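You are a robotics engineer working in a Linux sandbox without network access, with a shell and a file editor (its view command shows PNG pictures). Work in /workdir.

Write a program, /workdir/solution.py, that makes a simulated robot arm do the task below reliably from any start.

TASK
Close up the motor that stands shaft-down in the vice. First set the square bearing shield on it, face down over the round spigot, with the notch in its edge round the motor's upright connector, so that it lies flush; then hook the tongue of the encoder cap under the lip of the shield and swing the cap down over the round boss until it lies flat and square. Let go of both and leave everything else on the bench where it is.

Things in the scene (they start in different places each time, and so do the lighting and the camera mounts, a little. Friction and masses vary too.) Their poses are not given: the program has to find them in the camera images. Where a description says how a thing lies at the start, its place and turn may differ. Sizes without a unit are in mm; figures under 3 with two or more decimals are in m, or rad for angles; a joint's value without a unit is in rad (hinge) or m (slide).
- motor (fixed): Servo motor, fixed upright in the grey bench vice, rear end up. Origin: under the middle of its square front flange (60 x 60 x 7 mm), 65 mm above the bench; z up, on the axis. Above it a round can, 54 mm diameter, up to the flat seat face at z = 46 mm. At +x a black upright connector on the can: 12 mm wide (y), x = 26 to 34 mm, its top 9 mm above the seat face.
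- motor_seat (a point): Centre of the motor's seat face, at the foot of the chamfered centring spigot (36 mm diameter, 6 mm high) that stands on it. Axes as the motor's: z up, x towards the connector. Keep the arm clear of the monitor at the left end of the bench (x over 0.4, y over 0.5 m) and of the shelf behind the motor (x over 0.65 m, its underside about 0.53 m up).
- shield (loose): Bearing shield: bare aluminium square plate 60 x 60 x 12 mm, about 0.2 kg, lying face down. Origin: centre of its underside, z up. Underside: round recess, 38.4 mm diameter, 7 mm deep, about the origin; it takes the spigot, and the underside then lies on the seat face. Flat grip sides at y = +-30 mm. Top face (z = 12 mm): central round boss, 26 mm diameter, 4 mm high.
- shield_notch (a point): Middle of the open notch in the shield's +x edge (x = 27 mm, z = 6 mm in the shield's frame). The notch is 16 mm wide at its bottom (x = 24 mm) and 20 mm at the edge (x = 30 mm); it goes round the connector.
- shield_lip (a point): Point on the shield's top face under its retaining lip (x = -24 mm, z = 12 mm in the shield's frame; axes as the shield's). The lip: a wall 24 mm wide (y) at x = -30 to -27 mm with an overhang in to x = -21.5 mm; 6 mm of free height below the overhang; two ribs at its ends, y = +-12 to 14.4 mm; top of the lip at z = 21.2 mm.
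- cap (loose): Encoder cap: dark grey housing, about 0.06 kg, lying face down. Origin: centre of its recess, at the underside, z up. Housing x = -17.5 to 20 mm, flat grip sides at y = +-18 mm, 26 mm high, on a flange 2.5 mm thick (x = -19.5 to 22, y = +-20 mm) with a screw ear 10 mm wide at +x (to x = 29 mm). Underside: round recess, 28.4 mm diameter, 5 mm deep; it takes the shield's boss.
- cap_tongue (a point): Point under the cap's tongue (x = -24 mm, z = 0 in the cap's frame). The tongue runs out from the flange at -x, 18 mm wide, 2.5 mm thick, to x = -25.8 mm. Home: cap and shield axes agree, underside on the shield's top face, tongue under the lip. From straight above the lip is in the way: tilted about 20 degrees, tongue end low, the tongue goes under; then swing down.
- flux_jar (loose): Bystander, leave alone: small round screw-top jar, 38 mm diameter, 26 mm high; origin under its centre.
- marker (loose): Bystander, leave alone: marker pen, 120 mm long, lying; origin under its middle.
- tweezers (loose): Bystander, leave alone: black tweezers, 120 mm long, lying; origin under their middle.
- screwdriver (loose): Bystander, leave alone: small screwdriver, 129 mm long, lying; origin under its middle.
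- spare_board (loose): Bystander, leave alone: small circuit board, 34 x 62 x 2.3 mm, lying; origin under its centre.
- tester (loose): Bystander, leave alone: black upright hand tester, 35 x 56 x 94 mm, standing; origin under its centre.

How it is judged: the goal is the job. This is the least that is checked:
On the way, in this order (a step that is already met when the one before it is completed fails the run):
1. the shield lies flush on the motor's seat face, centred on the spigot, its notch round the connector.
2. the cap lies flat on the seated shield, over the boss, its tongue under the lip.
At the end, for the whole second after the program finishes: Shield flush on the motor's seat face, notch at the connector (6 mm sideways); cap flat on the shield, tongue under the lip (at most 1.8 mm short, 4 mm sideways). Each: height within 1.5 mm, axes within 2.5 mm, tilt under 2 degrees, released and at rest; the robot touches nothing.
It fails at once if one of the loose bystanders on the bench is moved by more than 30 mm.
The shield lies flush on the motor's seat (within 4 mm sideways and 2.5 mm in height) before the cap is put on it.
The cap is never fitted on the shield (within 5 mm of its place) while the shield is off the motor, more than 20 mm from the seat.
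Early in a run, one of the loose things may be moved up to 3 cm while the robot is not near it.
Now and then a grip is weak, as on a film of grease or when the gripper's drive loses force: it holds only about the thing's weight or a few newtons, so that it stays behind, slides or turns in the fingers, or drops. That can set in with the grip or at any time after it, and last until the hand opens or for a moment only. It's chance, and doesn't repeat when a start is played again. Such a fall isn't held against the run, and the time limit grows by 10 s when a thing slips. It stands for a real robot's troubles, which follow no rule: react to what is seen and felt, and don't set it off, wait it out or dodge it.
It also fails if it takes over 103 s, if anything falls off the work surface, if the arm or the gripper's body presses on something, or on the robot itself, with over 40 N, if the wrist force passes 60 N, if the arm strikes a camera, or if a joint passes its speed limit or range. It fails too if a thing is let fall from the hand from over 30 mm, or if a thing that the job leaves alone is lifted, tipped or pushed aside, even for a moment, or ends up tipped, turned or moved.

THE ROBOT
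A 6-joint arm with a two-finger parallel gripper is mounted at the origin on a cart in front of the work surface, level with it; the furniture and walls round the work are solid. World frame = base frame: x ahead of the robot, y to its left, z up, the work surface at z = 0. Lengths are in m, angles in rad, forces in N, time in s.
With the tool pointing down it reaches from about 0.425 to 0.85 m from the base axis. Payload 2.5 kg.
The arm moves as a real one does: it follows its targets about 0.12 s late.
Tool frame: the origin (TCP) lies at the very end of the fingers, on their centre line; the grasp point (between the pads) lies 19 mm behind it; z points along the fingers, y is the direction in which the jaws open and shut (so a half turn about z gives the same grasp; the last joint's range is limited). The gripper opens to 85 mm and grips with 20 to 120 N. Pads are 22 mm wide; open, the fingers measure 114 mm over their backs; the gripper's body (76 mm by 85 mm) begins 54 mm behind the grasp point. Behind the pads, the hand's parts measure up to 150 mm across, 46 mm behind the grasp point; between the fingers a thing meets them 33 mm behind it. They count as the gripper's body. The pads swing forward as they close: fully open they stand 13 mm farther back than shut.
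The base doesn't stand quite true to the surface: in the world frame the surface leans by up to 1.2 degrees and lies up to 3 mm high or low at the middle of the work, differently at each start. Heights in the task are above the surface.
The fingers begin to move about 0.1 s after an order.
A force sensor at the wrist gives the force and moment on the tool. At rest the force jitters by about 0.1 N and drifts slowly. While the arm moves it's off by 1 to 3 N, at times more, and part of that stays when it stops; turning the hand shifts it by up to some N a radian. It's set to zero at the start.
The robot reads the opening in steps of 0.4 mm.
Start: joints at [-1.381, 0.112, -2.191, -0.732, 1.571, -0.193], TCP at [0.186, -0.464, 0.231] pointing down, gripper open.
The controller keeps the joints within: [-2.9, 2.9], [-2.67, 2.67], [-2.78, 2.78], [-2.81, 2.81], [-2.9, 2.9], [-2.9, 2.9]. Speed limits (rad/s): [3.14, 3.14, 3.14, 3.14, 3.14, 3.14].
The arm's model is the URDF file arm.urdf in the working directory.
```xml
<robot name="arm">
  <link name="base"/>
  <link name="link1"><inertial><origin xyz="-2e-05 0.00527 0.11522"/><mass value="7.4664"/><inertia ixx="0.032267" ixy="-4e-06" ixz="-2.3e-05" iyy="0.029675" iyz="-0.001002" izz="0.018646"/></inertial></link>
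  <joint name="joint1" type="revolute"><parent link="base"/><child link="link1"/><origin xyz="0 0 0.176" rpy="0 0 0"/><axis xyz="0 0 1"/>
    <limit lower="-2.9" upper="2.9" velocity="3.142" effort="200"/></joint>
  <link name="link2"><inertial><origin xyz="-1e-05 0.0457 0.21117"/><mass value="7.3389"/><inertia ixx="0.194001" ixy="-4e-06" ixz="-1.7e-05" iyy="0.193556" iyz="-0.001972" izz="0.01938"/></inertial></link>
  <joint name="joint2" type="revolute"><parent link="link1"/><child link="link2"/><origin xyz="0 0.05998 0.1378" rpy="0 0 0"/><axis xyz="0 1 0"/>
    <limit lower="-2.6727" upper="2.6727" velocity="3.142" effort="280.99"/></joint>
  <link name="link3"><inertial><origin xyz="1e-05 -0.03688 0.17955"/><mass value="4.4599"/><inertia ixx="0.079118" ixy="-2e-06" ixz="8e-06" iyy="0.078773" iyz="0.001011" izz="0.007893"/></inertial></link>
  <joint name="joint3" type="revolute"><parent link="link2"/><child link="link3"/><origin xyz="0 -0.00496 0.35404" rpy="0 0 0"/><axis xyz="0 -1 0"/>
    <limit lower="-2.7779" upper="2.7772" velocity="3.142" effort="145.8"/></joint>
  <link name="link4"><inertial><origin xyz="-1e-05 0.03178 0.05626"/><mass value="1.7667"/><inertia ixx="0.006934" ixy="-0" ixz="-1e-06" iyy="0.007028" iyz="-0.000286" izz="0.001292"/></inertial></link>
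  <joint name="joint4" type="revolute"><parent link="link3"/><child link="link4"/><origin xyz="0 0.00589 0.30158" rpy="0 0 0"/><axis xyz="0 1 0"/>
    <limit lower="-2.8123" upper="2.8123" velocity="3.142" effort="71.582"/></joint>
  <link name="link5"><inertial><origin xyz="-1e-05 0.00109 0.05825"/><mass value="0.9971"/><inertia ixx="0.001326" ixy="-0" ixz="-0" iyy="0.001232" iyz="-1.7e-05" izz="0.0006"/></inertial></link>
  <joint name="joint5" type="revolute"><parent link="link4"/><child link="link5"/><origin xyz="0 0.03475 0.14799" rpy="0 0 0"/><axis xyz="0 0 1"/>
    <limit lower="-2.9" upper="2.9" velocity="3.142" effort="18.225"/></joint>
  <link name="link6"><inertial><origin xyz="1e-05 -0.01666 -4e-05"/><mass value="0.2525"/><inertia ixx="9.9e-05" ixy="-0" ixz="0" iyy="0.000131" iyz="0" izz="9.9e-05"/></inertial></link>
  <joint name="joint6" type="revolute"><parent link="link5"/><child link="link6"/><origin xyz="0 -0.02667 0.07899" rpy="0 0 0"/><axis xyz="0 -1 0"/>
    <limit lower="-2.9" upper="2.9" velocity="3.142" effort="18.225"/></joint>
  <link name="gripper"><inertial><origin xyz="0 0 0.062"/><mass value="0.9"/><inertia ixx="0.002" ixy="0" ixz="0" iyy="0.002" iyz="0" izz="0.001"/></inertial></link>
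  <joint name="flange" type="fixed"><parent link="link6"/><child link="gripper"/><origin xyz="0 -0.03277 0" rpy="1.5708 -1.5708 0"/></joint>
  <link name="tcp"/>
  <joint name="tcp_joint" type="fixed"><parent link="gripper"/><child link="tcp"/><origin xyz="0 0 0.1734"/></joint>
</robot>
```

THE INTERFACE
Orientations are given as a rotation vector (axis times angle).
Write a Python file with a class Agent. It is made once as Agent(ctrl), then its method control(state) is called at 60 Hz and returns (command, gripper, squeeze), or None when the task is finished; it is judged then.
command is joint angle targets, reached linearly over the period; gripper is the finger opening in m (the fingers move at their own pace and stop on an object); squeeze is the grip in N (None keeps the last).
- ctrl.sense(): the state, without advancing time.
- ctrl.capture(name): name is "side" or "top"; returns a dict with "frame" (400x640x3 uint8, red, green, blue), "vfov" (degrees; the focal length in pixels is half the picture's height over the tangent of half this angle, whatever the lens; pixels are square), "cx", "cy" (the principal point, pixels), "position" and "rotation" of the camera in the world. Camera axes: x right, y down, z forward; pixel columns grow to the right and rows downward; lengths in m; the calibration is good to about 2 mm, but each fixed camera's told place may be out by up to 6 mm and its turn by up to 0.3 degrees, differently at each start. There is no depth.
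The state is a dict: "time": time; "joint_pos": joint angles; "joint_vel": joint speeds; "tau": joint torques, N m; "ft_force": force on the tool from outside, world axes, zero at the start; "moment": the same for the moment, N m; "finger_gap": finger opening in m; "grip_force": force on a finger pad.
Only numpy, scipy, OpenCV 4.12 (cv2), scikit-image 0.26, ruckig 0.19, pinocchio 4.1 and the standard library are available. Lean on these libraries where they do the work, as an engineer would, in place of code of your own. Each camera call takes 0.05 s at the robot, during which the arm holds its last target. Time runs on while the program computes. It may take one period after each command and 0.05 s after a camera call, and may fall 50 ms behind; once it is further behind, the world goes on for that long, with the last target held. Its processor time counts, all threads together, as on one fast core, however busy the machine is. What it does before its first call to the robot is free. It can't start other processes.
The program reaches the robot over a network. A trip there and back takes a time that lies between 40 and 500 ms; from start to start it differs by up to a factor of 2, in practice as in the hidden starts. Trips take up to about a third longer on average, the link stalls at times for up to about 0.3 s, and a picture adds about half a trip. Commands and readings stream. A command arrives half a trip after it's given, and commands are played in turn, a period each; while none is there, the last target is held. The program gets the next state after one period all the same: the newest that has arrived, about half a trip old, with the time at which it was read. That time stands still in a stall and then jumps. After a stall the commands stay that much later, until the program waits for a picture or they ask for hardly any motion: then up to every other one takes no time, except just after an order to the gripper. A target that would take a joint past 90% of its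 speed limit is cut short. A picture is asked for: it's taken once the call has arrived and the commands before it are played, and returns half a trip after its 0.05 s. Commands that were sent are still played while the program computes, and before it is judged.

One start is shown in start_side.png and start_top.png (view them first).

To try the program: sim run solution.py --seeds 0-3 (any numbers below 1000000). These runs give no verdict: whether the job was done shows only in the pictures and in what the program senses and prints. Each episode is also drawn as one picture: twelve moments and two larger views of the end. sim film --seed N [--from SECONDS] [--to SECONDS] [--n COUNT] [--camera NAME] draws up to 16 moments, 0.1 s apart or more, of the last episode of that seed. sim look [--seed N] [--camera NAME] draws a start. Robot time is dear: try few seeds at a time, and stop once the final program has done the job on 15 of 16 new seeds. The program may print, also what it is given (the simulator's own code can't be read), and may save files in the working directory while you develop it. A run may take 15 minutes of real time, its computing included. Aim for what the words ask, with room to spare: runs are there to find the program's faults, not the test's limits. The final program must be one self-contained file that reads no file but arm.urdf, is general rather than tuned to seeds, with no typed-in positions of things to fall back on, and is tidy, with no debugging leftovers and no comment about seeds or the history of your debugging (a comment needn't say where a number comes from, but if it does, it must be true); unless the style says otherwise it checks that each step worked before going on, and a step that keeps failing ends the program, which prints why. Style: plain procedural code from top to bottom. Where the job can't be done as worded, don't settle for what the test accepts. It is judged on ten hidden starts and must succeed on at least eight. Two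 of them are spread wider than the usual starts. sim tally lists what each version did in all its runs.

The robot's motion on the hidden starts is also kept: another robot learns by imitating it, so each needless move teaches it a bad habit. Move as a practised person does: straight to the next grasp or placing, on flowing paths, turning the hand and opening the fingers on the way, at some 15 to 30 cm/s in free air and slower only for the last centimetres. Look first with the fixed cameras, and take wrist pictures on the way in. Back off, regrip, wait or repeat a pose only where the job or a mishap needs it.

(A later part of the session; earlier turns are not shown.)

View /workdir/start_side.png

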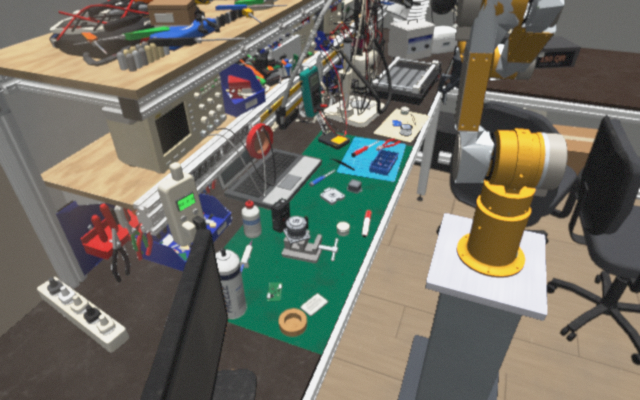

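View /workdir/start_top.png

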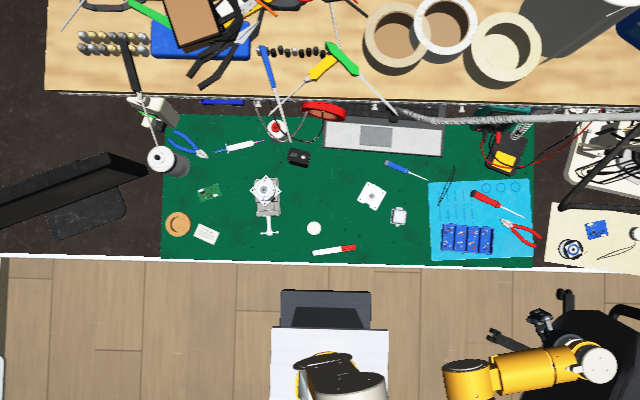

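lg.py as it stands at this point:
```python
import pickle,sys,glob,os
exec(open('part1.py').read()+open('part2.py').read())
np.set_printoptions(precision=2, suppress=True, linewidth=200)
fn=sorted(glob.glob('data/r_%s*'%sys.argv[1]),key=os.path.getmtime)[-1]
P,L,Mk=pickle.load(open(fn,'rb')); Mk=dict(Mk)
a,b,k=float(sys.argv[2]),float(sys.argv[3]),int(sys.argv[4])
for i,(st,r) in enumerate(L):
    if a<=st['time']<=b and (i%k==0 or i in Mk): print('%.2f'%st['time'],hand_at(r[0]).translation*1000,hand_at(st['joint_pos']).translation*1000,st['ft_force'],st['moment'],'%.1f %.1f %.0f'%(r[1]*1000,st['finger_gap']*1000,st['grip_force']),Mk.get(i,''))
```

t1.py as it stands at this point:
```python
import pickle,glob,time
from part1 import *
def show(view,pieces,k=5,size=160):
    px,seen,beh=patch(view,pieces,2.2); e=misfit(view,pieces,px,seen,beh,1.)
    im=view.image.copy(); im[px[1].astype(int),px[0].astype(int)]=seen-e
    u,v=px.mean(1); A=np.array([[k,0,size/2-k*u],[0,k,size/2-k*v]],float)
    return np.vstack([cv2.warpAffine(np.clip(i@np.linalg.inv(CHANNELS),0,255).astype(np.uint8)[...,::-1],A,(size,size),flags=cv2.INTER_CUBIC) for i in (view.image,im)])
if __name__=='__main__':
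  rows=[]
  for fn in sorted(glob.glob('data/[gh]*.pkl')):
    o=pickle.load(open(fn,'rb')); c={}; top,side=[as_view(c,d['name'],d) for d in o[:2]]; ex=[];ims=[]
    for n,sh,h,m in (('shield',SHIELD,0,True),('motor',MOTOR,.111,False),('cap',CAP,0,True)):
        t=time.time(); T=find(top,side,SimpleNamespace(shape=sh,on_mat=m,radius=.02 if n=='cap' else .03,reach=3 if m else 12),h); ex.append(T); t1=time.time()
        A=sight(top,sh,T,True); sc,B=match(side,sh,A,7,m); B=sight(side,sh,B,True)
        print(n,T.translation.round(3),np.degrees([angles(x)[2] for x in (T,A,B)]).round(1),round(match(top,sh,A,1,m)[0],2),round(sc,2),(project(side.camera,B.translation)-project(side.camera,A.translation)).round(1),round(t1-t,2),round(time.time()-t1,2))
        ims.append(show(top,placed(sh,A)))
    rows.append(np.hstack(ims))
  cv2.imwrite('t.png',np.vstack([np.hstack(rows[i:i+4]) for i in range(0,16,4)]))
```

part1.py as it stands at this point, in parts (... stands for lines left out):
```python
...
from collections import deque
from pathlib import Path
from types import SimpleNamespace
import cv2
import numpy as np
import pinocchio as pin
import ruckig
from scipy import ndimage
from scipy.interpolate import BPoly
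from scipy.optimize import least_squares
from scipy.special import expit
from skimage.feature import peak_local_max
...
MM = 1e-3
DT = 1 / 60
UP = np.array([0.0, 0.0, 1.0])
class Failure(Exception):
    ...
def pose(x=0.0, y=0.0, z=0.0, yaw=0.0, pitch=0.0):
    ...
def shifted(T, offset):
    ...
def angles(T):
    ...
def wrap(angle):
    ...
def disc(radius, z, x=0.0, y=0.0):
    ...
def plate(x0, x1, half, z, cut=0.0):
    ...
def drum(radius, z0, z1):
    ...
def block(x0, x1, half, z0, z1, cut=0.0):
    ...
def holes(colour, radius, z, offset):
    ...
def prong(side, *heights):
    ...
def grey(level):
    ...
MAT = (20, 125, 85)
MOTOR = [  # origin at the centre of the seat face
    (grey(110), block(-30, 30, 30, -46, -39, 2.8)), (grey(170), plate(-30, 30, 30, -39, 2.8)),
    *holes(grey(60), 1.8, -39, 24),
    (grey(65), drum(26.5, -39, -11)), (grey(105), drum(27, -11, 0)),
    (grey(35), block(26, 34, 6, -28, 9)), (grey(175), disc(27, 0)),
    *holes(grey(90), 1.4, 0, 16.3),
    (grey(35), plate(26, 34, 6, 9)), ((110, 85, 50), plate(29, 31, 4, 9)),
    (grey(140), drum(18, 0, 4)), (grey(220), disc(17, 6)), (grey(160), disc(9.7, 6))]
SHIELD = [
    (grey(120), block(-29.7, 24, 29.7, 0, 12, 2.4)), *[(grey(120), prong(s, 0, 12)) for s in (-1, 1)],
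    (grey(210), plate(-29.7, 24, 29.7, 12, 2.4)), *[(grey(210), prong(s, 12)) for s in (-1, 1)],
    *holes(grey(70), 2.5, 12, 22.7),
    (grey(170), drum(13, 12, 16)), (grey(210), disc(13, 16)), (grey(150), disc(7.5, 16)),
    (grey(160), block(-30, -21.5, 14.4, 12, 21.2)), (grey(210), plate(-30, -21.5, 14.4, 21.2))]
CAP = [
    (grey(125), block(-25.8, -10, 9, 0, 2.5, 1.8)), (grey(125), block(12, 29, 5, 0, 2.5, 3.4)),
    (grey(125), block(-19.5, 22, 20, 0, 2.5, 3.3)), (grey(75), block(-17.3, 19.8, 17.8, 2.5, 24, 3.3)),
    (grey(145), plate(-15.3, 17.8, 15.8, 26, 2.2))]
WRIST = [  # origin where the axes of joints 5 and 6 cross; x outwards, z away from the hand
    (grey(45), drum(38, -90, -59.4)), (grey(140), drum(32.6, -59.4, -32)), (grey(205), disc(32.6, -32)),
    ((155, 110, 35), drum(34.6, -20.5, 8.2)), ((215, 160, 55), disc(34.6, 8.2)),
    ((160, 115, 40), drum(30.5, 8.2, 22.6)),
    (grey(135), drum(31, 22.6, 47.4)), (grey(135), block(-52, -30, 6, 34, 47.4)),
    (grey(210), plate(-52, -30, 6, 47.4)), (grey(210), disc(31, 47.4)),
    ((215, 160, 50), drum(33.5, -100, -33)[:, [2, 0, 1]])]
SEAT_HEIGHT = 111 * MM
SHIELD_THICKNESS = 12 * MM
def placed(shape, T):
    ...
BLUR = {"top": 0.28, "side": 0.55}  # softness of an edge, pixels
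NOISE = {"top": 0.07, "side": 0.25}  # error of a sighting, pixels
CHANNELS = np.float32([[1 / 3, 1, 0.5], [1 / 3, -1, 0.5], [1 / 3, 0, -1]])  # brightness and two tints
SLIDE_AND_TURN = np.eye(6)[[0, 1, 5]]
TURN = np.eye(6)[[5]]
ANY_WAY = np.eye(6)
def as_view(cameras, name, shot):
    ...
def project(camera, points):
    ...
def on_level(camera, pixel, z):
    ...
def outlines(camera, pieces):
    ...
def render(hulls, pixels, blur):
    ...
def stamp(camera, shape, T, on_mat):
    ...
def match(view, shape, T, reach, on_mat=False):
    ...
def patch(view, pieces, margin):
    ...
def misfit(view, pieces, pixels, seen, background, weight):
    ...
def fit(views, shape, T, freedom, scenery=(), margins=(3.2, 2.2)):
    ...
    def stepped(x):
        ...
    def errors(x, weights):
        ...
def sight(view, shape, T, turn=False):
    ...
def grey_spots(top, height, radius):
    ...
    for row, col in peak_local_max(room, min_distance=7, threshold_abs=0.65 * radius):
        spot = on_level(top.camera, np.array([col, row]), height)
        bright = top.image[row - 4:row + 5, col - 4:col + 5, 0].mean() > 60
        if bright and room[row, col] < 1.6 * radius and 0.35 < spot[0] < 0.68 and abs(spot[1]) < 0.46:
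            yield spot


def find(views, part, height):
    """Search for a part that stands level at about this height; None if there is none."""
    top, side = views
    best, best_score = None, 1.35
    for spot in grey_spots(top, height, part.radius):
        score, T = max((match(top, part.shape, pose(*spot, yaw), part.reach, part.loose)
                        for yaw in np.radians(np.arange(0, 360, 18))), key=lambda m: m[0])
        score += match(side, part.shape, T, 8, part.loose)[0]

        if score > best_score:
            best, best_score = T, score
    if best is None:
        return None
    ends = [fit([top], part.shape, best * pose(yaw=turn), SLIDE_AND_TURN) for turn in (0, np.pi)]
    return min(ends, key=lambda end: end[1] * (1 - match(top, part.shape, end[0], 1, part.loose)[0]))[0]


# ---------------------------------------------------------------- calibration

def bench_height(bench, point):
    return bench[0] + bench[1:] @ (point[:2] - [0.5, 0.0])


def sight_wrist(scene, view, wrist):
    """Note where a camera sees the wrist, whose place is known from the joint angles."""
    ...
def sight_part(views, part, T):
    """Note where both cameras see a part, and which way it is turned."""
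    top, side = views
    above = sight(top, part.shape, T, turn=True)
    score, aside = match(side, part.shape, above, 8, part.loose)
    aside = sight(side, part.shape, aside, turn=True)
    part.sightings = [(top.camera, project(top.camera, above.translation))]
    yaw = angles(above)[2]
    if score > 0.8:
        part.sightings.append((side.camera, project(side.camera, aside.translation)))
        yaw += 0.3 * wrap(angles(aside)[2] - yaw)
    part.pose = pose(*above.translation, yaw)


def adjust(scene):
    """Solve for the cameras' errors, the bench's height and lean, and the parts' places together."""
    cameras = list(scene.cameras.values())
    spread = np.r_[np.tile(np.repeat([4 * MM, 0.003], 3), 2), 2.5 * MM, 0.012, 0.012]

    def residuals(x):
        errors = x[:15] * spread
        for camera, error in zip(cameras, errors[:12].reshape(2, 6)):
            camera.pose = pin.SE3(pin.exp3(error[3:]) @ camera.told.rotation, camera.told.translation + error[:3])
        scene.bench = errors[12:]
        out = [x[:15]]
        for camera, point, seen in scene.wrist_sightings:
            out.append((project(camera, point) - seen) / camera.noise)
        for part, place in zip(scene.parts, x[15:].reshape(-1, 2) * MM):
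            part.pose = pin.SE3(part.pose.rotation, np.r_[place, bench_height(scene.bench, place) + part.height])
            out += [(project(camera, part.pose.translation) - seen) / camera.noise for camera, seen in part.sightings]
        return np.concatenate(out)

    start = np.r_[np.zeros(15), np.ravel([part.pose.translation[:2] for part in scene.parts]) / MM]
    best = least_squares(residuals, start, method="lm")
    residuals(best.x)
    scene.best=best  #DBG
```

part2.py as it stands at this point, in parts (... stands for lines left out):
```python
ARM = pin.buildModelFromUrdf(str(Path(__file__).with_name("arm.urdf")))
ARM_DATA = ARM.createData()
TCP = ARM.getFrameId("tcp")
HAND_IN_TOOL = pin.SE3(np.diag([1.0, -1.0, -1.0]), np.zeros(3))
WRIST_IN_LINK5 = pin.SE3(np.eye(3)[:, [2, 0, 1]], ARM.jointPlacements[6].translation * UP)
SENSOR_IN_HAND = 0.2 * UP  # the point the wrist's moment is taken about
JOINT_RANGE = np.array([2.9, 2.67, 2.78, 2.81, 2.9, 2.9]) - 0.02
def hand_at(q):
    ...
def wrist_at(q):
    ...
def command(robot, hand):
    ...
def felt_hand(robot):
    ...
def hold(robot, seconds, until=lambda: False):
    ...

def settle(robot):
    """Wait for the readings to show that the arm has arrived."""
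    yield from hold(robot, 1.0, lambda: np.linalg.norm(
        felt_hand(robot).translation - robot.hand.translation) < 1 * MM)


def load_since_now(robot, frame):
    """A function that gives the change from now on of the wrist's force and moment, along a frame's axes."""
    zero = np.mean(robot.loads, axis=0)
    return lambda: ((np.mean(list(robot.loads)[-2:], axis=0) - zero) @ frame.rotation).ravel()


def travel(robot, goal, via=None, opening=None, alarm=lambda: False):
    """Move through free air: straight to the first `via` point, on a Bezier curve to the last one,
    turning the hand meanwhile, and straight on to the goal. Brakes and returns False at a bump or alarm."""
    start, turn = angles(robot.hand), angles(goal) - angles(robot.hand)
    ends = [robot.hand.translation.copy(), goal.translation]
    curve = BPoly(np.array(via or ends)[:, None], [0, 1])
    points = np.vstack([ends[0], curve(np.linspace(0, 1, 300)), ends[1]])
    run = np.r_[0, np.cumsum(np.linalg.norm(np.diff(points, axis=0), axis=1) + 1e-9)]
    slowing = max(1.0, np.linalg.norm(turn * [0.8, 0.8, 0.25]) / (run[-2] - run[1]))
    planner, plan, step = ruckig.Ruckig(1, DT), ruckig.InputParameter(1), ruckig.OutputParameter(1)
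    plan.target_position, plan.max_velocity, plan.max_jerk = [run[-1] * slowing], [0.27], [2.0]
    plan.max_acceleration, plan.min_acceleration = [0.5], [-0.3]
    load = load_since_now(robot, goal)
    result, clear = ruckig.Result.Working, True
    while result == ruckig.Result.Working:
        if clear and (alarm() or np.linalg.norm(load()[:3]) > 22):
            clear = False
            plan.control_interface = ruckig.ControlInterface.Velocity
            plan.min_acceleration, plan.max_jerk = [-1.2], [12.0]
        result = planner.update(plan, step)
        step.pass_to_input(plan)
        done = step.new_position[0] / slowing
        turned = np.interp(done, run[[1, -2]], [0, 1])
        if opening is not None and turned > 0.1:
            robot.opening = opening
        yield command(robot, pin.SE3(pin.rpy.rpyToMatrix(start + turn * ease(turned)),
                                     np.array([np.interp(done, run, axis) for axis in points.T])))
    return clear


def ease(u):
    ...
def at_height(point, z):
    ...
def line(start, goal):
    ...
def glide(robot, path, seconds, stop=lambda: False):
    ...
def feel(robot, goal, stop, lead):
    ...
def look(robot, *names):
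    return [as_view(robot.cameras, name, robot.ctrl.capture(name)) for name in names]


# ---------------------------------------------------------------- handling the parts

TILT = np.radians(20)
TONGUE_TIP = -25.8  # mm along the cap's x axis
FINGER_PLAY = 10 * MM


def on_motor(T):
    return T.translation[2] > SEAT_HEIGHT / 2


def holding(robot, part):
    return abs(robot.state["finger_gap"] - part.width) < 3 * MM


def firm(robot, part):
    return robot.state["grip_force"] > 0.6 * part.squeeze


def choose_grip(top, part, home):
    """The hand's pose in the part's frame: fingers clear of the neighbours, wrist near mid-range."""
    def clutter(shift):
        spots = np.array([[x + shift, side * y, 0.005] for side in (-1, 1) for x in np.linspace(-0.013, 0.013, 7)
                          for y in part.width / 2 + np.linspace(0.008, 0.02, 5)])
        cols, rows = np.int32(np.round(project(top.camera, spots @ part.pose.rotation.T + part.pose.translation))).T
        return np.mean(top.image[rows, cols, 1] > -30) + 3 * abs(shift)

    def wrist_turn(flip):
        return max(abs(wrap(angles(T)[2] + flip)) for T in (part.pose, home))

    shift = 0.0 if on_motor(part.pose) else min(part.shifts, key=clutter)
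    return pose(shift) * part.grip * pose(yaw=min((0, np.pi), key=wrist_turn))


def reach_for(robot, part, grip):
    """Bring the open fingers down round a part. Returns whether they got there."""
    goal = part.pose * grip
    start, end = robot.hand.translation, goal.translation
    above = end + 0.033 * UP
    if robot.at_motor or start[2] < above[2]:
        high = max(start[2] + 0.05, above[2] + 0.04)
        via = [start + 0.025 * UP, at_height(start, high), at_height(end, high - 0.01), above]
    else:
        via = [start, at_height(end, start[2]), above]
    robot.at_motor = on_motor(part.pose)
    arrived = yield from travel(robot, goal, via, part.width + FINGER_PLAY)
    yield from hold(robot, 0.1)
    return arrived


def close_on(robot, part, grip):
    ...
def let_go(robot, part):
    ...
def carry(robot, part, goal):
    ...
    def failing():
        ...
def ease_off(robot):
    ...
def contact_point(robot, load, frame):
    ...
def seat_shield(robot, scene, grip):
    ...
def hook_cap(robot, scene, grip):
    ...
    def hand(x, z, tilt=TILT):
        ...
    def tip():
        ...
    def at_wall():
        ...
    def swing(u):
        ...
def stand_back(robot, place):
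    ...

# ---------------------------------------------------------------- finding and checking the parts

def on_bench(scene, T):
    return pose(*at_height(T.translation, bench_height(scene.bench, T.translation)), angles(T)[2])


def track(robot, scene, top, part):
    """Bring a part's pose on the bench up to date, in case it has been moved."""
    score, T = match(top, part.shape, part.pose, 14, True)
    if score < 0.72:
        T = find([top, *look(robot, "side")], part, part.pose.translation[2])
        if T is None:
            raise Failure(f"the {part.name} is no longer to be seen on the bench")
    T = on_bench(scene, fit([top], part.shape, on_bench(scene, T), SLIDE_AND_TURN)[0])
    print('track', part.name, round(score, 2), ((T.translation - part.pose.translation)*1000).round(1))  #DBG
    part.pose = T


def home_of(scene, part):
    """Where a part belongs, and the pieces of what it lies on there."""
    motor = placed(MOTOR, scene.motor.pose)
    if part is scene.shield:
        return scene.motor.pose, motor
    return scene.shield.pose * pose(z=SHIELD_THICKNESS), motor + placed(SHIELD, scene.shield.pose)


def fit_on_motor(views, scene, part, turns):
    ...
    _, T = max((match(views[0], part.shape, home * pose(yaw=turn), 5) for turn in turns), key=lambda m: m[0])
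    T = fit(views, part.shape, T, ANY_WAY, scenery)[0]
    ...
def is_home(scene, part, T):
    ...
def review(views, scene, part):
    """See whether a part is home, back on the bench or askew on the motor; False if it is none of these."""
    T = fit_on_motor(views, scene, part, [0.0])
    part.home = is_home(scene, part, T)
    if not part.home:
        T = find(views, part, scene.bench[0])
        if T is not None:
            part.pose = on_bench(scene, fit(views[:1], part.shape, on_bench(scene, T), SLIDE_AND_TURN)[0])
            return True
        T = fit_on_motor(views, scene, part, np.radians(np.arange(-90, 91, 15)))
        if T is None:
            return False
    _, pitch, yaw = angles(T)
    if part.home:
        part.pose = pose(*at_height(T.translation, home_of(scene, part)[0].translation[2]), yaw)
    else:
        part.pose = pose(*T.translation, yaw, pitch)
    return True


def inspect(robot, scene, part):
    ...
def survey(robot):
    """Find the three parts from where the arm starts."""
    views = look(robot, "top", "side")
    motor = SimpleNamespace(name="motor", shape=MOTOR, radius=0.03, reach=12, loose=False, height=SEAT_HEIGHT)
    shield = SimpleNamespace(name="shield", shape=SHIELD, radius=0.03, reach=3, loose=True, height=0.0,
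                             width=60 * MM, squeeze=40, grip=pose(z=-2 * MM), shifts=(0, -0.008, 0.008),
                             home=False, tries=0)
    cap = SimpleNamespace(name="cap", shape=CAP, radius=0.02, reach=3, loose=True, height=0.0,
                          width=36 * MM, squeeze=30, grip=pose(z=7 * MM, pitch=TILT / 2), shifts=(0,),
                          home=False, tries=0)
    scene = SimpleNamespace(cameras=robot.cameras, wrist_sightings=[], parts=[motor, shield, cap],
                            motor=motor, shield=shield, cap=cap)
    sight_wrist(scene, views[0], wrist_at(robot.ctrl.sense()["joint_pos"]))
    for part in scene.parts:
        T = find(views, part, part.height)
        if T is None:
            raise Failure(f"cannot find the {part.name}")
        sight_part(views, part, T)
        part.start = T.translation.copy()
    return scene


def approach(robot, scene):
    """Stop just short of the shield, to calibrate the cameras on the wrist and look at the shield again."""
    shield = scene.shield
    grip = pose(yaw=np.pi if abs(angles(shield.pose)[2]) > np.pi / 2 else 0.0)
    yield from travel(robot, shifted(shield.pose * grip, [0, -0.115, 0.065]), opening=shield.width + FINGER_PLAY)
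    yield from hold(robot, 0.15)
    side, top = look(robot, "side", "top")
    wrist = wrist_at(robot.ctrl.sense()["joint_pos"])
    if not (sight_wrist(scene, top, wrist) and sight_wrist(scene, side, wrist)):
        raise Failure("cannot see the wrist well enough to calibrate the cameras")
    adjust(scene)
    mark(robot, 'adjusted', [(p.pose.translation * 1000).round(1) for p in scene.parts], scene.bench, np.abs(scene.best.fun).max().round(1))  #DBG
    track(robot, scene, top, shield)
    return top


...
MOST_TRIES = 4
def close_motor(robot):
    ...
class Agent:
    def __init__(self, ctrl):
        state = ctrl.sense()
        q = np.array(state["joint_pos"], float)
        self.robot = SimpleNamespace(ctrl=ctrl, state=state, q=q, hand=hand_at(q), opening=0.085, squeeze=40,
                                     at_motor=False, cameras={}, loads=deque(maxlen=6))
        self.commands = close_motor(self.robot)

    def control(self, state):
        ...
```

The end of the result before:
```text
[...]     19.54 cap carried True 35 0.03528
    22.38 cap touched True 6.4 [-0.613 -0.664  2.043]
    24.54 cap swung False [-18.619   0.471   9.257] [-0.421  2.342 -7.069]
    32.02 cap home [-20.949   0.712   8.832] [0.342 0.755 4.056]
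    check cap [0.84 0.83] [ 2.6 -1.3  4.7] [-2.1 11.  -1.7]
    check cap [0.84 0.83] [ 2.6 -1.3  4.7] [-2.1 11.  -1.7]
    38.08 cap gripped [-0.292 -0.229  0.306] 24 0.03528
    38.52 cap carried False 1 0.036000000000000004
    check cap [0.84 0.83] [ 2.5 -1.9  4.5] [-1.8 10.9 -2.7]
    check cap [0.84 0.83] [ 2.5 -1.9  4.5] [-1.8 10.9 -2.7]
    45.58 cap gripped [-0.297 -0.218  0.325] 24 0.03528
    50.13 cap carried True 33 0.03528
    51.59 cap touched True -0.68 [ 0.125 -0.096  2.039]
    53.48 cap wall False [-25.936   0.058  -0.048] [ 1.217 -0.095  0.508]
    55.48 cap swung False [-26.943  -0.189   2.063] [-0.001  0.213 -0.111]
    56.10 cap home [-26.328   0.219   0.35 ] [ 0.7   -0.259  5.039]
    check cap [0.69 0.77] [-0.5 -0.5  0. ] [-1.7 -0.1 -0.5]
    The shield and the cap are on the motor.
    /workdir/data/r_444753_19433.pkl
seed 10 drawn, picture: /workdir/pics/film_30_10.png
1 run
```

```bash
cd /workdir; cat > pv.py <<'E'
import pickle,sys,glob,os
exec(open('part1.py').read()+open('part2.py').read())
rows=[]
for a in sys.argv[1:]:
  key,x,y,*idx=a.split(','); 
  fn=sorted(glob.glob('data/r_%s*'%key),key=os.path.getmtime)[-1]
  P,L,Mk=pickle.load(open(fn,'rb')); c={}; print([(i,d['name'],round(d['st']['time'])) for i,d in enumerate(P)])
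  ims=[]
  for i in map(int,idx):
    d=P[i]; v=as_view(c,d['name'],d); u,w=project(v.camera,np.array([float(x),float(y),0.01]));k=4
    ims.append(cv2.warpAffine(d['frame'][...,::-1],np.array([[k,0,240-k*u],[0,k,200-k*w]]),(480,400),flags=cv2.INTER_CUBIC)); cv2.putText(ims[-1],'%s %d'%(key,i),(5,15),0,.5,(0,0,255))
  rows.append(np.hstack(ims))
cv2.imwrite('t.png',np.vstack(rows))
E
python3 pv.py 427335,.51,-.1,0,3,5,7 427335,.51,-.1,4,6,-2,-1 420875,.49,.08,5,6,9,10 420875,.49,.08,7,8,11,12; python3 lg.py 427335 5.5 8 4
```

View /workdir/t.png

```text
[(0, 'top', 0), (1, 'side', 0), (2, 'side', 4), (3, 'top', 5), (4, 'side', 8), (5, 'top', 8), (6, 'side', 11), (7, 'top', 11), (8, 'side', 17), (9, 'top', 17), (10, 'top', 26), (11, 'side', 26), (12, 'top', 29), (13, 'side', 29), (14, 'side', 33), (15, 'top', 33), (16, 'top', 36), (17, 'side', 36), (18, 'side', 39), (19, 'top', 39), (20, 'top', 42), (21, 'side', 42), (22, 'side', 46), (23, 'top', 46), (24, 'top', 48), (25, 'side', 49), (26, 'side', 52), (27, 'top', 52)]
[(0, 'top', 0), (1, 'side', 0), (2, 'side', 4), (3, 'top', 5), (4, 'side', 8), (5, 'top', 8), (6, 'side', 11), (7, 'top', 11), (8, 'side', 17), (9, 'top', 17), (10, 'top', 26), (11, 'side', 26), (12, 'top', 29), (13, 'side', 29), (14, 'side', 33), (15, 'top', 33), (16, 'top', 36), (17, 'side', 36), (18, 'side', 39), (19, 'top', 39), (20, 'top', 42), (21, 'side', 42), (22, 'side', 46), (23, 'top', 46), (24, 'top', 48), (25, 'side', 49), (26, 'side', 52), (27, 'top', 52)]
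[(0, 'top', 0), (1, 'side', 1), (2, 'side', 5), (3, 'top', 6), (4, 'side', 13), (5, 'top', 14), (6, 'top', 22), (7, 'top', 26), (8, 'side', 26), (9, 'side', 33), (10, 'top', 34), (11, 'top', 37), (12, 'side', 38), (13, 'side', 48), (14, 'top', 49), (15, 'side', 53), (16, 'top', 53), (17, 'top', 58), (18, 'side', 59)]
[(0, 'top', 0), (1, 'side', 1), (2, 'side', 5), (3, 'top', 6), (4, 'side', 13), (5, 'top', 14), (6, 'top', 22), (7, 'top', 26), (8, 'side', 26), (9, 'side', 33), (10, 'top', 34), (11, 'top', 37), (12, 'side', 38), (13, 'side', 48), (14, 'top', 49), (15, 'side', 53), (16, 'top', 53), (17, 'top', 58), (18, 'side', 59)]
5.50 [ 508.74 -179.59   59.48] [ 513.4  -237.09   64.17] [-1.28 -0.03  0.05] [-0.03 -0.01  0.01] 70.0 69.8 0 
5.56 [ 507.59 -165.48   56.48] [ 512.72 -227.01   63.97] [ 0.1  -0.16 -0.18] [-0.03 -0.    0.  ] 70.0 69.8 0 
5.63 [ 506.55 -152.66   52.3 ] [ 511.68 -212.31   63.24] [ 0.02 -0.28  0.03] [-0.01  0.    0.  ] 70.0 69.8 0 
5.69 [ 505.68 -141.96   46.47] [ 510.81 -200.05   62.25] [-0.5  -1.55 -0.15] [-0.  0. -0.] 70.0 69.8 0 
5.77 [ 505.11 -134.98   38.27] [ 509.61 -183.84   60.38] [-0.17  0.19  0.11] [0.01 0.   0.  ] 70.0 69.8 0 
5.83 [ 505.   -133.62   28.89] [ 509.23 -169.99   58.93] [0.02 0.35 0.12] [ 0.02 -0.02  0.  ] 70.0 69.8 0 
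5.90 [ 505.   -133.62   20.65] [ 508.49 -157.02   55.53] [-0.04  1.1   0.  ] [ 0.03  0.   -0.  ] 70.0 69.8 0 
5.96 [ 505.   -133.62   13.75] [ 507.81 -147.03   51.06] [0.09 0.95 0.05] [0.06 0.01 0.  ] 70.0 69.8 0 
6.03 [ 505.   -133.62    8.17] [ 507.26 -137.84   43.  ] [0.61 1.72 0.36] [0.1  0.01 0.  ] 70.0 69.8 0 
6.10 [ 505.   -133.62    3.93] [ 506.55 -134.32   33.99] [ 0.56  0.71 -0.32] [ 0.04 -0.03  0.  ] 70.0 69.8 0 
6.17 [ 505.   -133.62    1.03] [ 505.36 -132.91   24.78] [ 0.28  0.43 -0.97] [0.03 0.01 0.01] 70.0 69.8 0 
6.22 [ 505.   -133.62   -0.56] [ 505.13 -132.68   18.13] [-0.    0.51 -0.26] [ 0.01  0.01 -0.  ] 70.0 69.8 0 
6.29 [ 505.   -133.62   -1.08] [ 505.12 -132.71   11.91] [-0.5   0.38 -0.48] [ 0.01 -0.    0.01] 70.0 69.8 0 
6.37 [ 505.   -133.62   -1.14] [ 509.66 -133.48   10.85] [-4.54  1.49 29.55] [1.54 0.71 0.3 ] 70.0 69.8 15 
6.43 [ 505.   -133.62   -1.14] [ 512.45 -134.37   10.46] [-7.    1.5  40.26] [2.03 0.9  0.37] 70.0 70.2 20 
6.50 [ 505.   -133.62   -1.12] [ 514.08 -135.05   10.25] [-7.82  1.35 46.82] [2.18 1.05 0.42] 70.0 70.2 23 
6.57 [ 505.   -133.62   -0.8 ] [ 514.79 -135.59   10.18] [-9.22  0.48 48.23] [2.09 1.08 0.43] 70.0 70.2 24 
6.62 [ 505.   -133.62    0.41] [ 515.04 -135.76   10.17] [-9.34 -0.05 48.22] [2.01 1.07 0.43] 70.0 70.2 24 
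6.69 [ 505.   -133.62    3.1 ] [ 515.1  -135.79   10.17] [-9.17 -0.29 48.15] [2.   1.09 0.43] 70.0 70.2 24 
6.77 [ 505.   -133.62    7.82] [ 515.1  -135.83   10.17] [-9.08 -0.37 48.03] [1.95 1.08 0.43] 70.0 70.2 24 
6.83 [ 505.   -133.62   14.77] [ 515.1  -135.82   10.18] [-8.9  -0.38 47.42] [1.95 1.04 0.41] 70.0 70.2 24 
6.90 [ 505.   -133.62   23.93] [ 514.84 -135.58   10.36] [-3.76  0.1  37.  ] [1.61 0.25 0.2 ] 70.0 70.2 19 
6.97 [ 505.09 -134.9    35.18] [ 513.76 -134.46   10.78] [ 4.49  1.4  20.75] [ 1.13 -1.03 -0.12] 70.0 70.2 10 
7.03 [ 505.56 -141.36   46.15] [ 509.92 -133.87   11.45] [ 1.77 -0.34  4.97] [ 0.22 -0.36 -0.06] 70.0 70.2 3 
7.08 [ 506.18 -149.82   53.5 ] [ 506.67 -133.23   12.28] [-0.66 -0.18 -2.46] [-0.02  0.07  0.  ] 70.0 69.8 0 
7.16 [ 506.58 -155.4    56.99] [ 505.33 -132.44   21.01] [ 0.24 -0.38 -1.04] [ 0.01 -0.   -0.01] 70.0 69.8 0 
7.23 [ 506.7  -157.05   57.9 ] [ 506.11 -133.7    33.04] [-0.25  1.85 -0.95] [ 0.09  0.   -0.  ] 70.0 69.8 0
```

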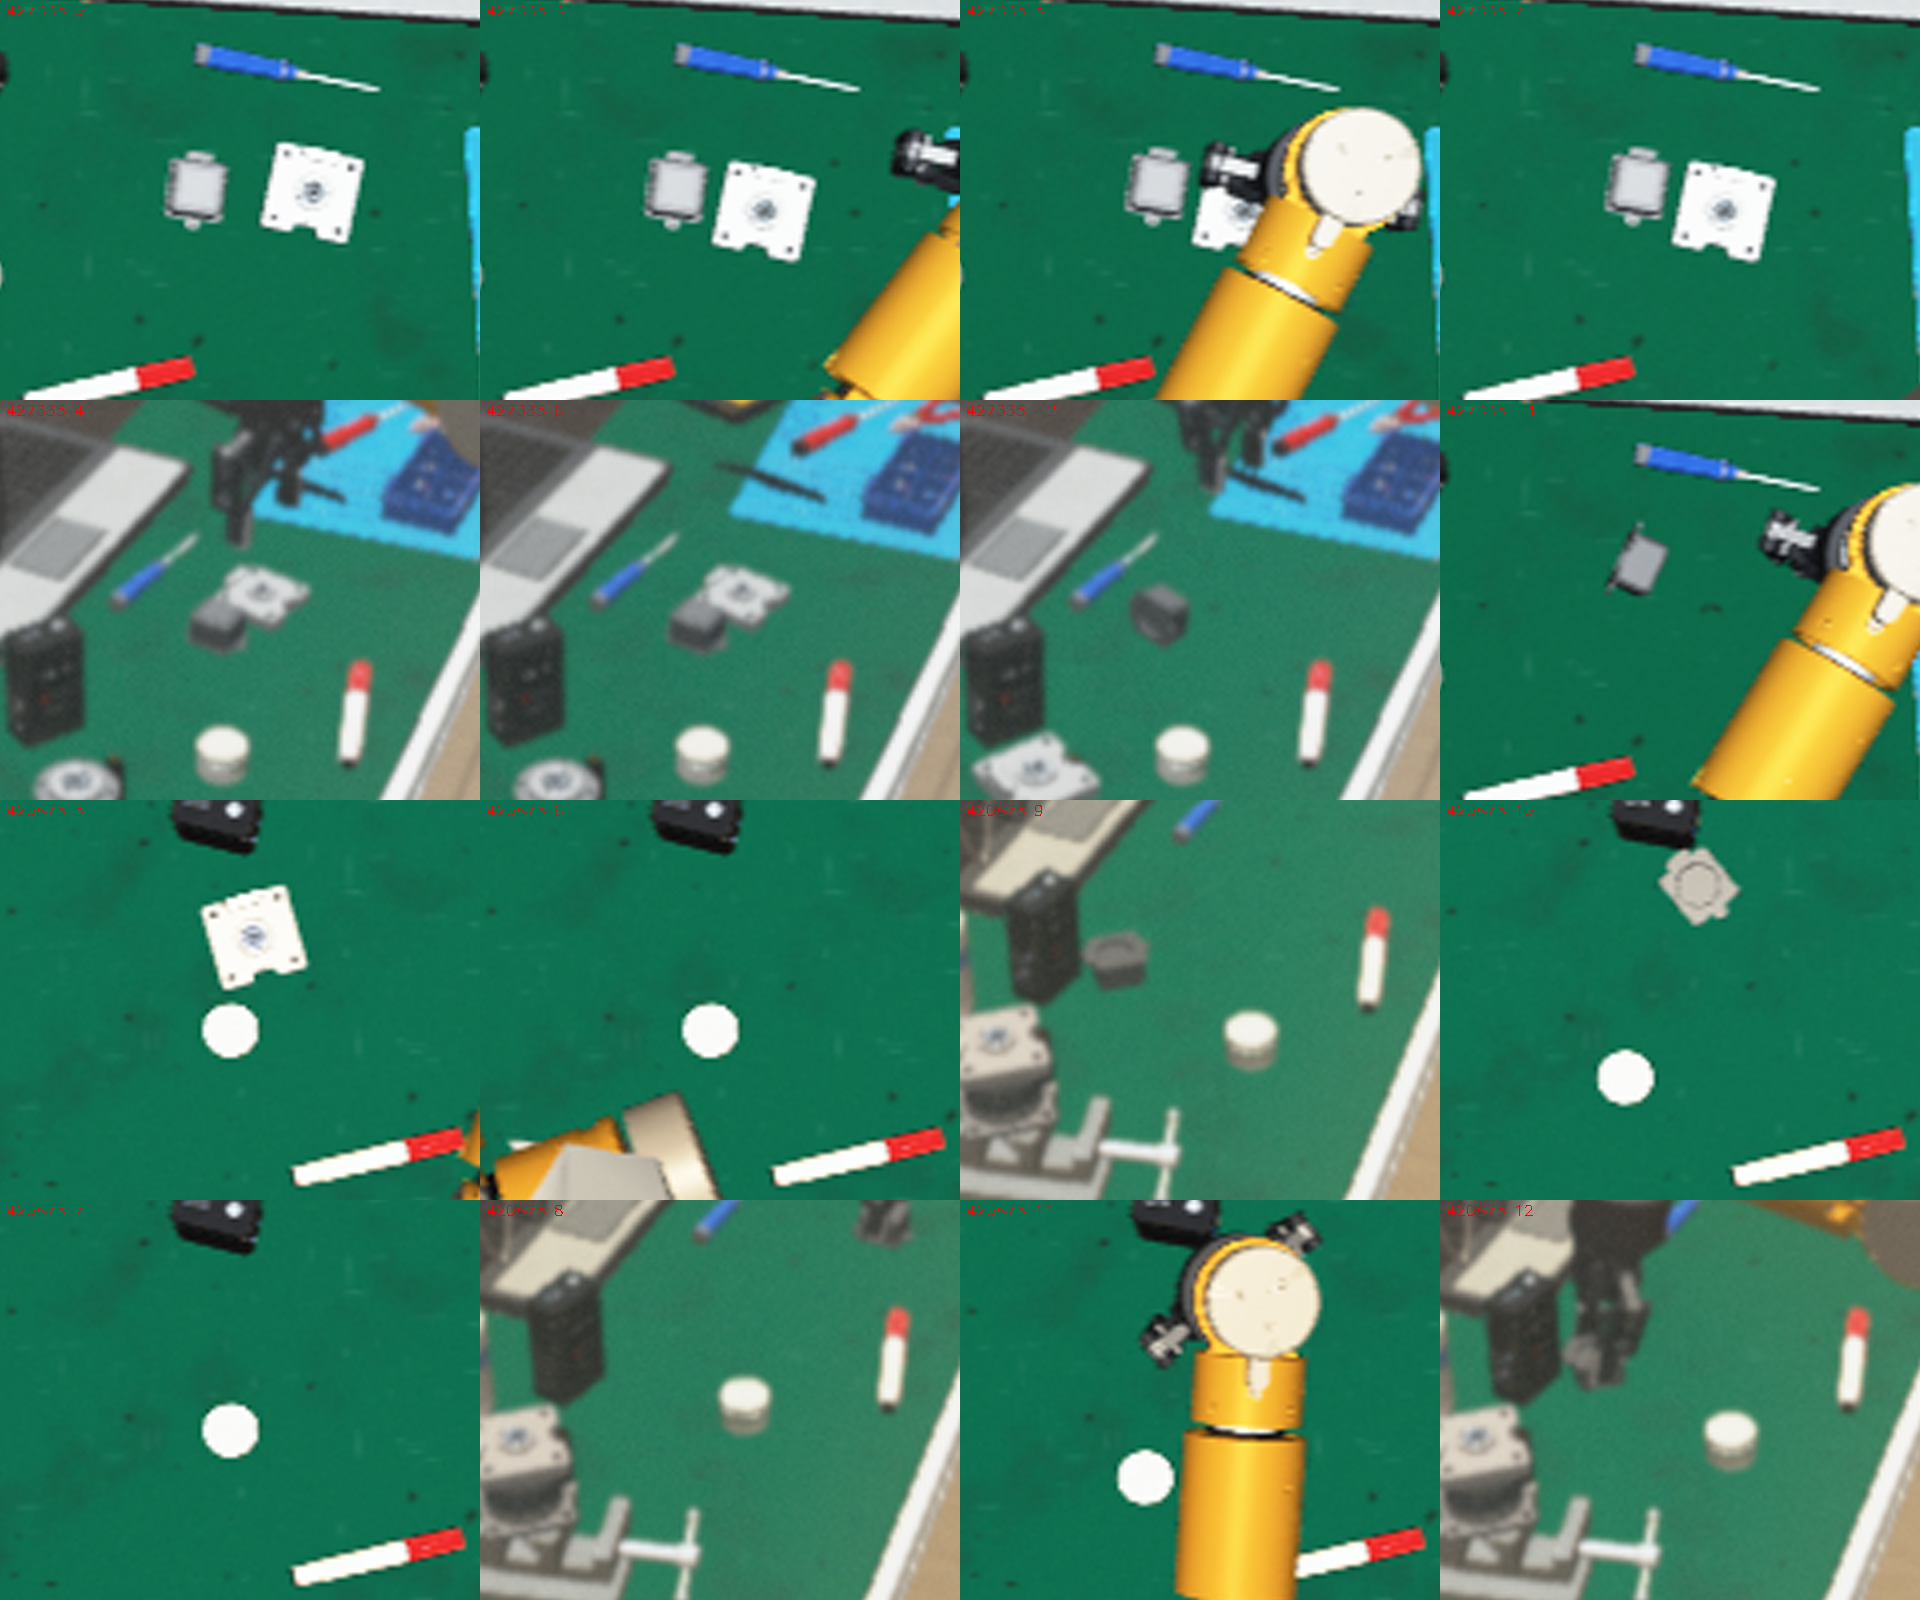

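```bash
cd /workdir; cat > t3.py <<'E'
import pickle,sys,glob,os
exec(open('part1.py').read()+open('part2.py').read())
N=SimpleNamespace
cap=N(shape=CAP,radius=.02,reach=3,loose=True); sh=N(shape=SHIELD,radius=.03,reach=3,loose=True)
def test(P,it,i_s,part,tag):
    c={}; V=[as_view(c,P[i]['name'],P[i]) for i in (it,i_s)]
    T=find(V,part,0.)
    if T is None: print(tag,None); return
    A,e=fit(V[:1],part.shape,T,SLIDE_AND_TURN); _,B=match(V[1],part.shape,A,8,True); B=sight(V[1],part.shape,B)
    print(tag,A.translation.round(3),'err',round(e,1),'top',round(match(V[0],part.shape,A,1,True)[0],2),round(match(V[0],part.shape,A,1,False)[0],2),'side',round(match(V[1],part.shape,B,1,True)[0],2),round(match(V[1],part.shape,B,1,False)[0],2))
L=lambda k:pickle.load(open(sorted(glob.glob('data/r_%s*'%k),key=os.path.getmtime)[-1],'rb'))[0]
P=L(420875); test(P,10,9,cap,'upside'); test(P,5,4,sh,'shield ok')
P=L(427335); test(P,27,26,cap,'side'); test(P,15,14,cap,'side');test(P,10,11,cap,'side'); test(P,7,6,cap,'crowded'); test(P,7,6,sh,'crowded')
for fn in sorted(glob.glob('data/[gh]*.pkl')): test(pickle.load(open(fn,'rb')),0,1,cap,'ok')
E
OMP_NUM_THREADS=1 python3 t3.py
```

```text
upside [0.571 0.066 0.   ] err 7.0 top 0.83 0.3 side 0.76 0.63
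shield ok [0.533 0.069 0.   ] err 6.0 top 0.96 0.81 side 0.96 0.91
side [ 0.536 -0.07   0.   ] err 9.4 top 0.75 0.71 side 0.88 0.72
side [ 0.535 -0.076  0.   ] err 9.7 top 0.74 0.69 side 0.87 0.7
side [ 0.535 -0.077  0.   ] err 9.5 top 0.75 0.72 side 0.86 0.7
crowded [ 0.521 -0.071  0.   ] err 6.3 top 0.88 0.83 side 0.62 0.93
crowded [ 0.502 -0.13   0.   ] err 5.8 top 0.96 0.84 side 0.88 0.87
ok [ 0.482 -0.171  0.   ] err 4.5 top 0.98 0.96 side 0.98 0.95
ok [ 0.566 -0.023  0.   ] err 5.3 top 0.97 0.9 side 0.98 0.91
ok [ 0.473 -0.022  0.   ] err 6.1 top 0.91 0.76 side 0.98 0.96
ok [ 0.559 -0.193  0.   ] err 5.3 top 0.97 0.93 side 0.95 0.95
ok [ 0.505 -0.104  0.   ] err 5.8 top 0.87 0.87 side 0.97 0.96
ok [ 0.546 -0.003  0.   ] err 5.9 top 0.96 0.92 side 0.82 0.93
ok [ 0.563 -0.055  0.   ] err 4.9 top 0.98 0.9 side 0.97 0.9
ok [ 0.578 -0.016  0.   ] err 6.7 top 0.83 0.75 side 0.97 0.98
ok [ 0.568 -0.169  0.   ] err 7.0 top 0.89 0.83 side 0.96 0.97
ok [ 0.44  -0.194  0.   ] err 5.7 top 0.92 0.94 side 0.95 0.94
ok [ 0.514 -0.176  0.   ] err 6.2 top 0.89 0.89 side 0.96 0.97
ok [ 0.518 -0.07   0.   ] err 6.3 top 0.88 0.82 side 0.8 0.94
ok [ 0.503 -0.226  0.   ] err 4.8 top 0.89 0.95 side 0.76 0.92
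ok [ 0.49  -0.026  0.   ] err 5.5 top 0.94 0.93 side 0.97 0.95
ok [ 0.573 -0.021  0.   ] err 5.6 top 0.88 0.92 side 0.98 0.95
ok [ 0.54  -0.128  0.   ] err 5.5 top 0.92 0.94 side 0.97 0.97
```

```bash
cd /workdir; python3 - <<'E'
def rep(a,b):
    global s
    assert a in s,a
    s=s.replace(a,b)
def cut(a,b,new):
    global s
    i=s.index(a); j=s.index(b,i); s=s[:i]+new+s[j:]
s=open('part1.py').read()
cut('def find(','# ------','''def find(views, part, height):
    """Search for a part that stands level at about this height; None if there is none.
    The side view counts for less, as things may stand in its way."""
    top, side = views
    best, best_score = None, 0.8
    for spot in grey_spots(top, height, part.radius):
        score, T = max((match(top, part.shape, pose(*spot, yaw), part.reach, part.loose)
                        for yaw in np.radians(np.arange(0, 360, 18))), key=lambda m: m[0])
        SCORES.append((round(score, 2), round(match(side, part.shape, T, 8)[0], 2)))  #DBG
        score += 0.3 * match(side, part.shape, T, 8)[0]
        if score > best_score:
            best, best_score = T, score
    if best is None:
        return None
    ends = [fit([top], part.shape, best * pose(yaw=turn), SLIDE_AND_TURN) for turn in (0, np.pi)]
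    return min(ends, key=lambda end: end[1] * (1 - match(top, part.shape, end[0], 1, part.loose)[0]))[0]


SCORES = []  #DBG
''')
rep("match(side, part.shape, above, 8, part.loose)","match(side, part.shape, above, 8)")
rep("    if score > 0.8:\n        part.sightings.append","    print('side', round(score, 2), end=' ')  #DBG\n    if score > 0.8:\n        part.sightings.append")
rep('least_squares(residuals, start, method="lm")','least_squares(residuals, start, loss="soft_l1", f_scale=2)')
open('part1.py','w').write(s)

s=open('part2.py').read()
cut('def load_since_now','def travel','''def load_since_now(robot, frame):
    """A function that gives the change from now on of the wrist's force and moment, along a frame's axes.
    If the hand has just come up against something, the change is counted from before that."""
    now, before = np.mean(robot.loads[-6:], axis=0), np.median(robot.loads[-90:-45], axis=0)
    zero = now if np.linalg.norm((now - before)[0]) < 4 else before
    return lambda: ((np.mean(robot.loads[-2:], axis=0) - zero) @ frame.rotation).ravel()


''')
rep("    load = load_since_now(robot, goal)\n",'    bump = np.linalg.norm(robot.state["ft_force"]) + 20\n')
rep("np.linalg.norm(load()[:3]) > 22",'np.linalg.norm(robot.state["ft_force"]) > bump')
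rep("loads=deque(maxlen=6)","loads=[]")
rep('''FINGER_PLAY = 10 * MM
''','''FINGER_PLAY = 10 * MM

# Grips in order of preference: the hand's pose in the part's frame, the part's width there, the squeeze.
# The last of each list is for a part with no room beside it: the shield by its lip, the cap high up.
SHIELD_GRIPS = [*[(pose(x * MM, 0, -2 * MM), 60 * MM, 40) for x in (0, -9, 9)],
                (pose(-23 * MM, 0, 14 * MM), 28.8 * MM, 90)]
CAP_GRIPS = [(pose(x * MM, 0, z * MM, pitch=TILT / 2), 36 * MM, 30) for x, z in ((0, 7), (-7, 7), (7, 7), (0, 16))]
''')
rep('''< 3 * MM


def firm''','''< 2.4 * MM


def firm''')
cut('def choose_grip','def reach_for','''def choose_grip(top, part, home):
    """Take the first grip whose fingers come down on bare mat, with the wrist nearest mid-range.
    Notes its width and squeeze in the part and returns the hand's pose in the part's frame."""
    def has_room(grip, width, _):
        spots = np.array([[x + grip.translation[0], side * y, 5 * MM] for side in (-1, 1)
                          for x in np.linspace(-14, 14, 9) * MM for y in width / 2 + np.linspace(6, 23, 7) * MM])
        pixels = project(top.camera, spots @ part.pose.rotation.T + part.pose.translation)
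        cols, rows = np.int32(np.round(pixels)).T
        red, green, blue = (top.image[rows, cols] @ np.linalg.inv(CHANNELS)).T
        print('clutter', np.sum((green < 1.4 * red) | (green < 1.05 * blue)), end=' ')  #DBG
        return np.sum((green < 1.4 * red) | (green < 1.05 * blue)) < 3

    def wrist_turn(flip):
        return max(abs(wrap(angles(T)[2] + flip)) for T in (part.pose, home))

    grips = (grip for grip in part.grips[:-1] if on_motor(part.pose) or has_room(*grip))
    grip, part.width, part.squeeze = next(grips, part.grips[-1])
    if INJECT.pop(part.name + ' last', 0): grip, part.width, part.squeeze = part.grips[-1]  #DBG
    return grip * pose(yaw=min((0, np.pi), key=wrist_turn))


''')
rep('''width=60 * MM, squeeze=40, grip=pose(z=-2 * MM), shifts=(0, -0.008, 0.008),
                             home=False''','''grips=SHIELD_GRIPS, home=False''')
rep('''width=36 * MM, squeeze=30, grip=pose(z=7 * MM, pitch=TILT / 2), shifts=(0,),
                          home=False''','''grips=CAP_GRIPS, home=False''')
rep("opening=shield.width + FINGER_PLAY)","opening=SHIELD_GRIPS[0][1] + FINGER_PLAY)")
rep("above = end + 0.033 * UP","above = at_height(end, part.pose.translation[2] + 0.036)")
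rep('''        T = find(views, part, scene.bench[0])
        if T is not None:
            part.pose = on_bench(scene, fit(views[:1], part.shape, on_bench(scene, T), SLIDE_AND_TURN)[0])
            return True
''','''        T = find_face_down(views, scene, part)
        if T is not None:
            part.pose = T
            return True
''')
cut('def track(','def home_of','''def find_face_down(views, scene, part):
    """A part's pose on the bench, or None if it isn't there or has tumbled."""
    T = find(views, part, scene.bench[0])
    if T is None:
        return None
    T = on_bench(scene, fit(views[:1], part.shape, on_bench(scene, T), SLIDE_AND_TURN)[0])
    return T if max(match(view, part.shape, T, 2)[0] for view in views) > 0.76 else None


def track(robot, scene, top, part):
    """Bring a part's pose on the bench up to date, in case it has been moved."""
    score, T = match(top, part.shape, part.pose, 14, True)
    if score > 0.8:
        T = on_bench(scene, fit([top], part.shape, on_bench(scene, T), SLIDE_AND_TURN)[0])
    else:
        T = find_face_down([top, *look(robot, "side")], scene, part)
    if T is None:
        raise Failure(f"the {part.name} no longer lies face down on the bench")
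    print('track', part.name, round(score, 2), ((T.translation - part.pose.translation)*1000).round(1))  #DBG
    part.pose = T


''')
open('part2.py','w').write(s)
E
sed -i '/^from collections/d' part1.py
cat > t4.py <<'E'
import pickle,sys,glob,os
exec(open('part1.py').read()+open('part2.py').read()); INJECT={}
N=SimpleNamespace
ps=[N(name='m',shape=MOTOR,radius=.03,reach=12,loose=False,h=.111),N(name='s',shape=SHIELD,radius=.03,reach=3,loose=True,h=0,grips=SHIELD_GRIPS),N(name='c',shape=CAP,radius=.02,reach=3,loose=True,h=0,grips=CAP_GRIPS)]
S=[pickle.load(open(fn,'rb'))[:2] for fn in sorted(glob.glob('data/[gh]*.pkl'))]
P=pickle.load(open(glob.glob('data/r_427335*')[0],'rb'))[0]; S.append([P[7],P[6]])
for o in S:
    c={}; V=[as_view(c,d['name'],d) for d in o]
    for p in ps:
        SCORES.clear(); T=find(V,p,p.h); sight_part(V,p,T); print(p.name,[(float(a),float(b)) for a,b in sorted(SCORES)[::-1][:2]],end=' ')
        if p.h==0: choose_grip(V[0],p,ps[0].pose)
    print()
E
OMP_NUM_THREADS=1 python3 t4.py
```

```text
side 0.94 m [(0.86, 0.93), (0.5099999904632568, 0.21)] side 0.88 s [(0.94, 0.86), (0.58, 0.4000000059604645)] clutter 0 side 0.96 c [(0.96, 0.93), (0.69, 0.49000000953674316)] clutter 0 
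side 0.91 m [(0.84, 0.91), (0.47, 0.19)] side 0.81 s [(0.94, 0.82), (0.61, 0.43)] clutter 0 side 0.85 c [(0.91, 0.84), (0.68, 0.62)] clutter 0 
side 0.95 m [(0.6800000071525574, 0.95), (0.49, 0.27)] side 0.91 s [(0.91, 0.87), (0.61, 0.4000000059604645)] clutter 0 side 0.9 c [(0.88, 0.93), (0.69, 0.5)] clutter 0 
side 0.93 m [(0.75, 0.92), (0.46, 0.47)] side 0.88 s [(0.96, 0.86), (0.55, 0.44)] clutter 0 side 0.9 c [(0.92, 0.91), (0.69, 0.5899999737739563)] clutter 0 
side 0.95 m [(0.76, 0.95), (0.51, 0.27)] side 0.9 s [(0.89, 0.89), (0.59, 0.3400000035762787)] clutter 0 side 0.94 c [(0.87, 0.94), (0.67, 0.6499999761581421)] clutter 0 
side 0.93 m [(0.82, 0.94), (0.48, 0.44)] side 0.87 s [(0.98, 0.88), (0.58, 0.4)] clutter 0 side 0.92 c [(0.9, 0.92), (0.69, 0.3700000047683716)] clutter 0 
side 0.86 m [(0.76, 0.87), (0.48, 0.31)] side 0.83 s [(0.92, 0.84), (0.61, 0.62)] clutter 0 side 0.85 c [(0.97, 0.88), (0.68, 0.58)] clutter 0 
side 0.95 m [(0.6600000262260437, 0.93), (0.5, 0.4)] side 0.91 s [(0.94, 0.9), (0.64, 0.33000001311302185)] clutter 0 side 0.97 c [(0.7900000214576721, 0.94), (0.66, 0.46000000834465027)] clutter 0 
side 0.95 m [(0.6600000262260437, 0.94), (0.46000000834465027, 0.3)] side 0.9 s [(0.9, 0.89), (0.65, 0.36000001430511475)] clutter 0 side 0.92 c [(0.84, 0.92), (0.68, 0.75)] clutter 0 
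side 0.92 m [(0.85, 0.93), (0.47999998927116394, 0.22)] side 0.88 s [(0.84, 0.83), (0.63, 0.3400000035762787)] clutter 0 side 0.9 c [(0.88, 0.93), (0.67, 0.6899999976158142)] clutter 0 
side 0.94 m [(0.8100000023841858, 0.93), (0.48, 0.41)] side 0.9 s [(0.88, 0.89), (0.58, 0.25999999046325684)] clutter 0 side 0.95 c [(0.85, 0.95), (0.67, 0.6100000143051147)] clutter 0 
side 0.95 m [(0.71, 0.93), (0.48, 0.32)] side 0.9 s [(0.87, 0.87), (0.62, 0.2800000011920929)] clutter 0 side 0.95 c [(0.84, 0.94), (0.68, 0.6000000238418579)] clutter 0 
side 0.95 m [(0.75, 0.94), (0.5, 0.27)] side 0.91 s [(0.9, 0.9), (0.63, 0.3400000035762787)] clutter 0 side 0.89 c [(0.84, 0.91), (0.65, 0.6200000047683716)] clutter 8 clutter 17 clutter 3 
side 0.92 m [(0.81, 0.93), (0.49, 0.38)] side 0.89 s [(0.88, 0.86), (0.57, 0.35)] clutter 0 side 0.91 c [(0.89, 0.9), (0.67, 0.5)] clutter 0 
side 0.95 m [(0.79, 0.94), (0.49, 0.09)] side 0.87 s [(0.81, 0.86), (0.64, 0.3400000035762787)] clutter 0 side 0.93 c [(0.84, 0.91), (0.67, 0.47999998927116394)] clutter 0 
side 0.94 m [(0.7, 0.95), (0.46000000834465027, 0.29)] side 0.91 s [(0.86, 0.88), (0.63, 0.3499999940395355)] clutter 0 side 0.96 c [(0.88, 0.96), (0.67, 0.5799999833106995)] clutter 0 
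side 0.95 m [(0.71, 0.93), (0.5, 0.38)] side 0.88 s [(0.88, 0.83), (0.62, 0.28999999165534973)] clutter 41 clutter 40 clutter 25 side 0.91 c [(0.83, 0.92), (0.68, 0.5899999737739563)] clutter 36 clutter 35 clutter 36
```

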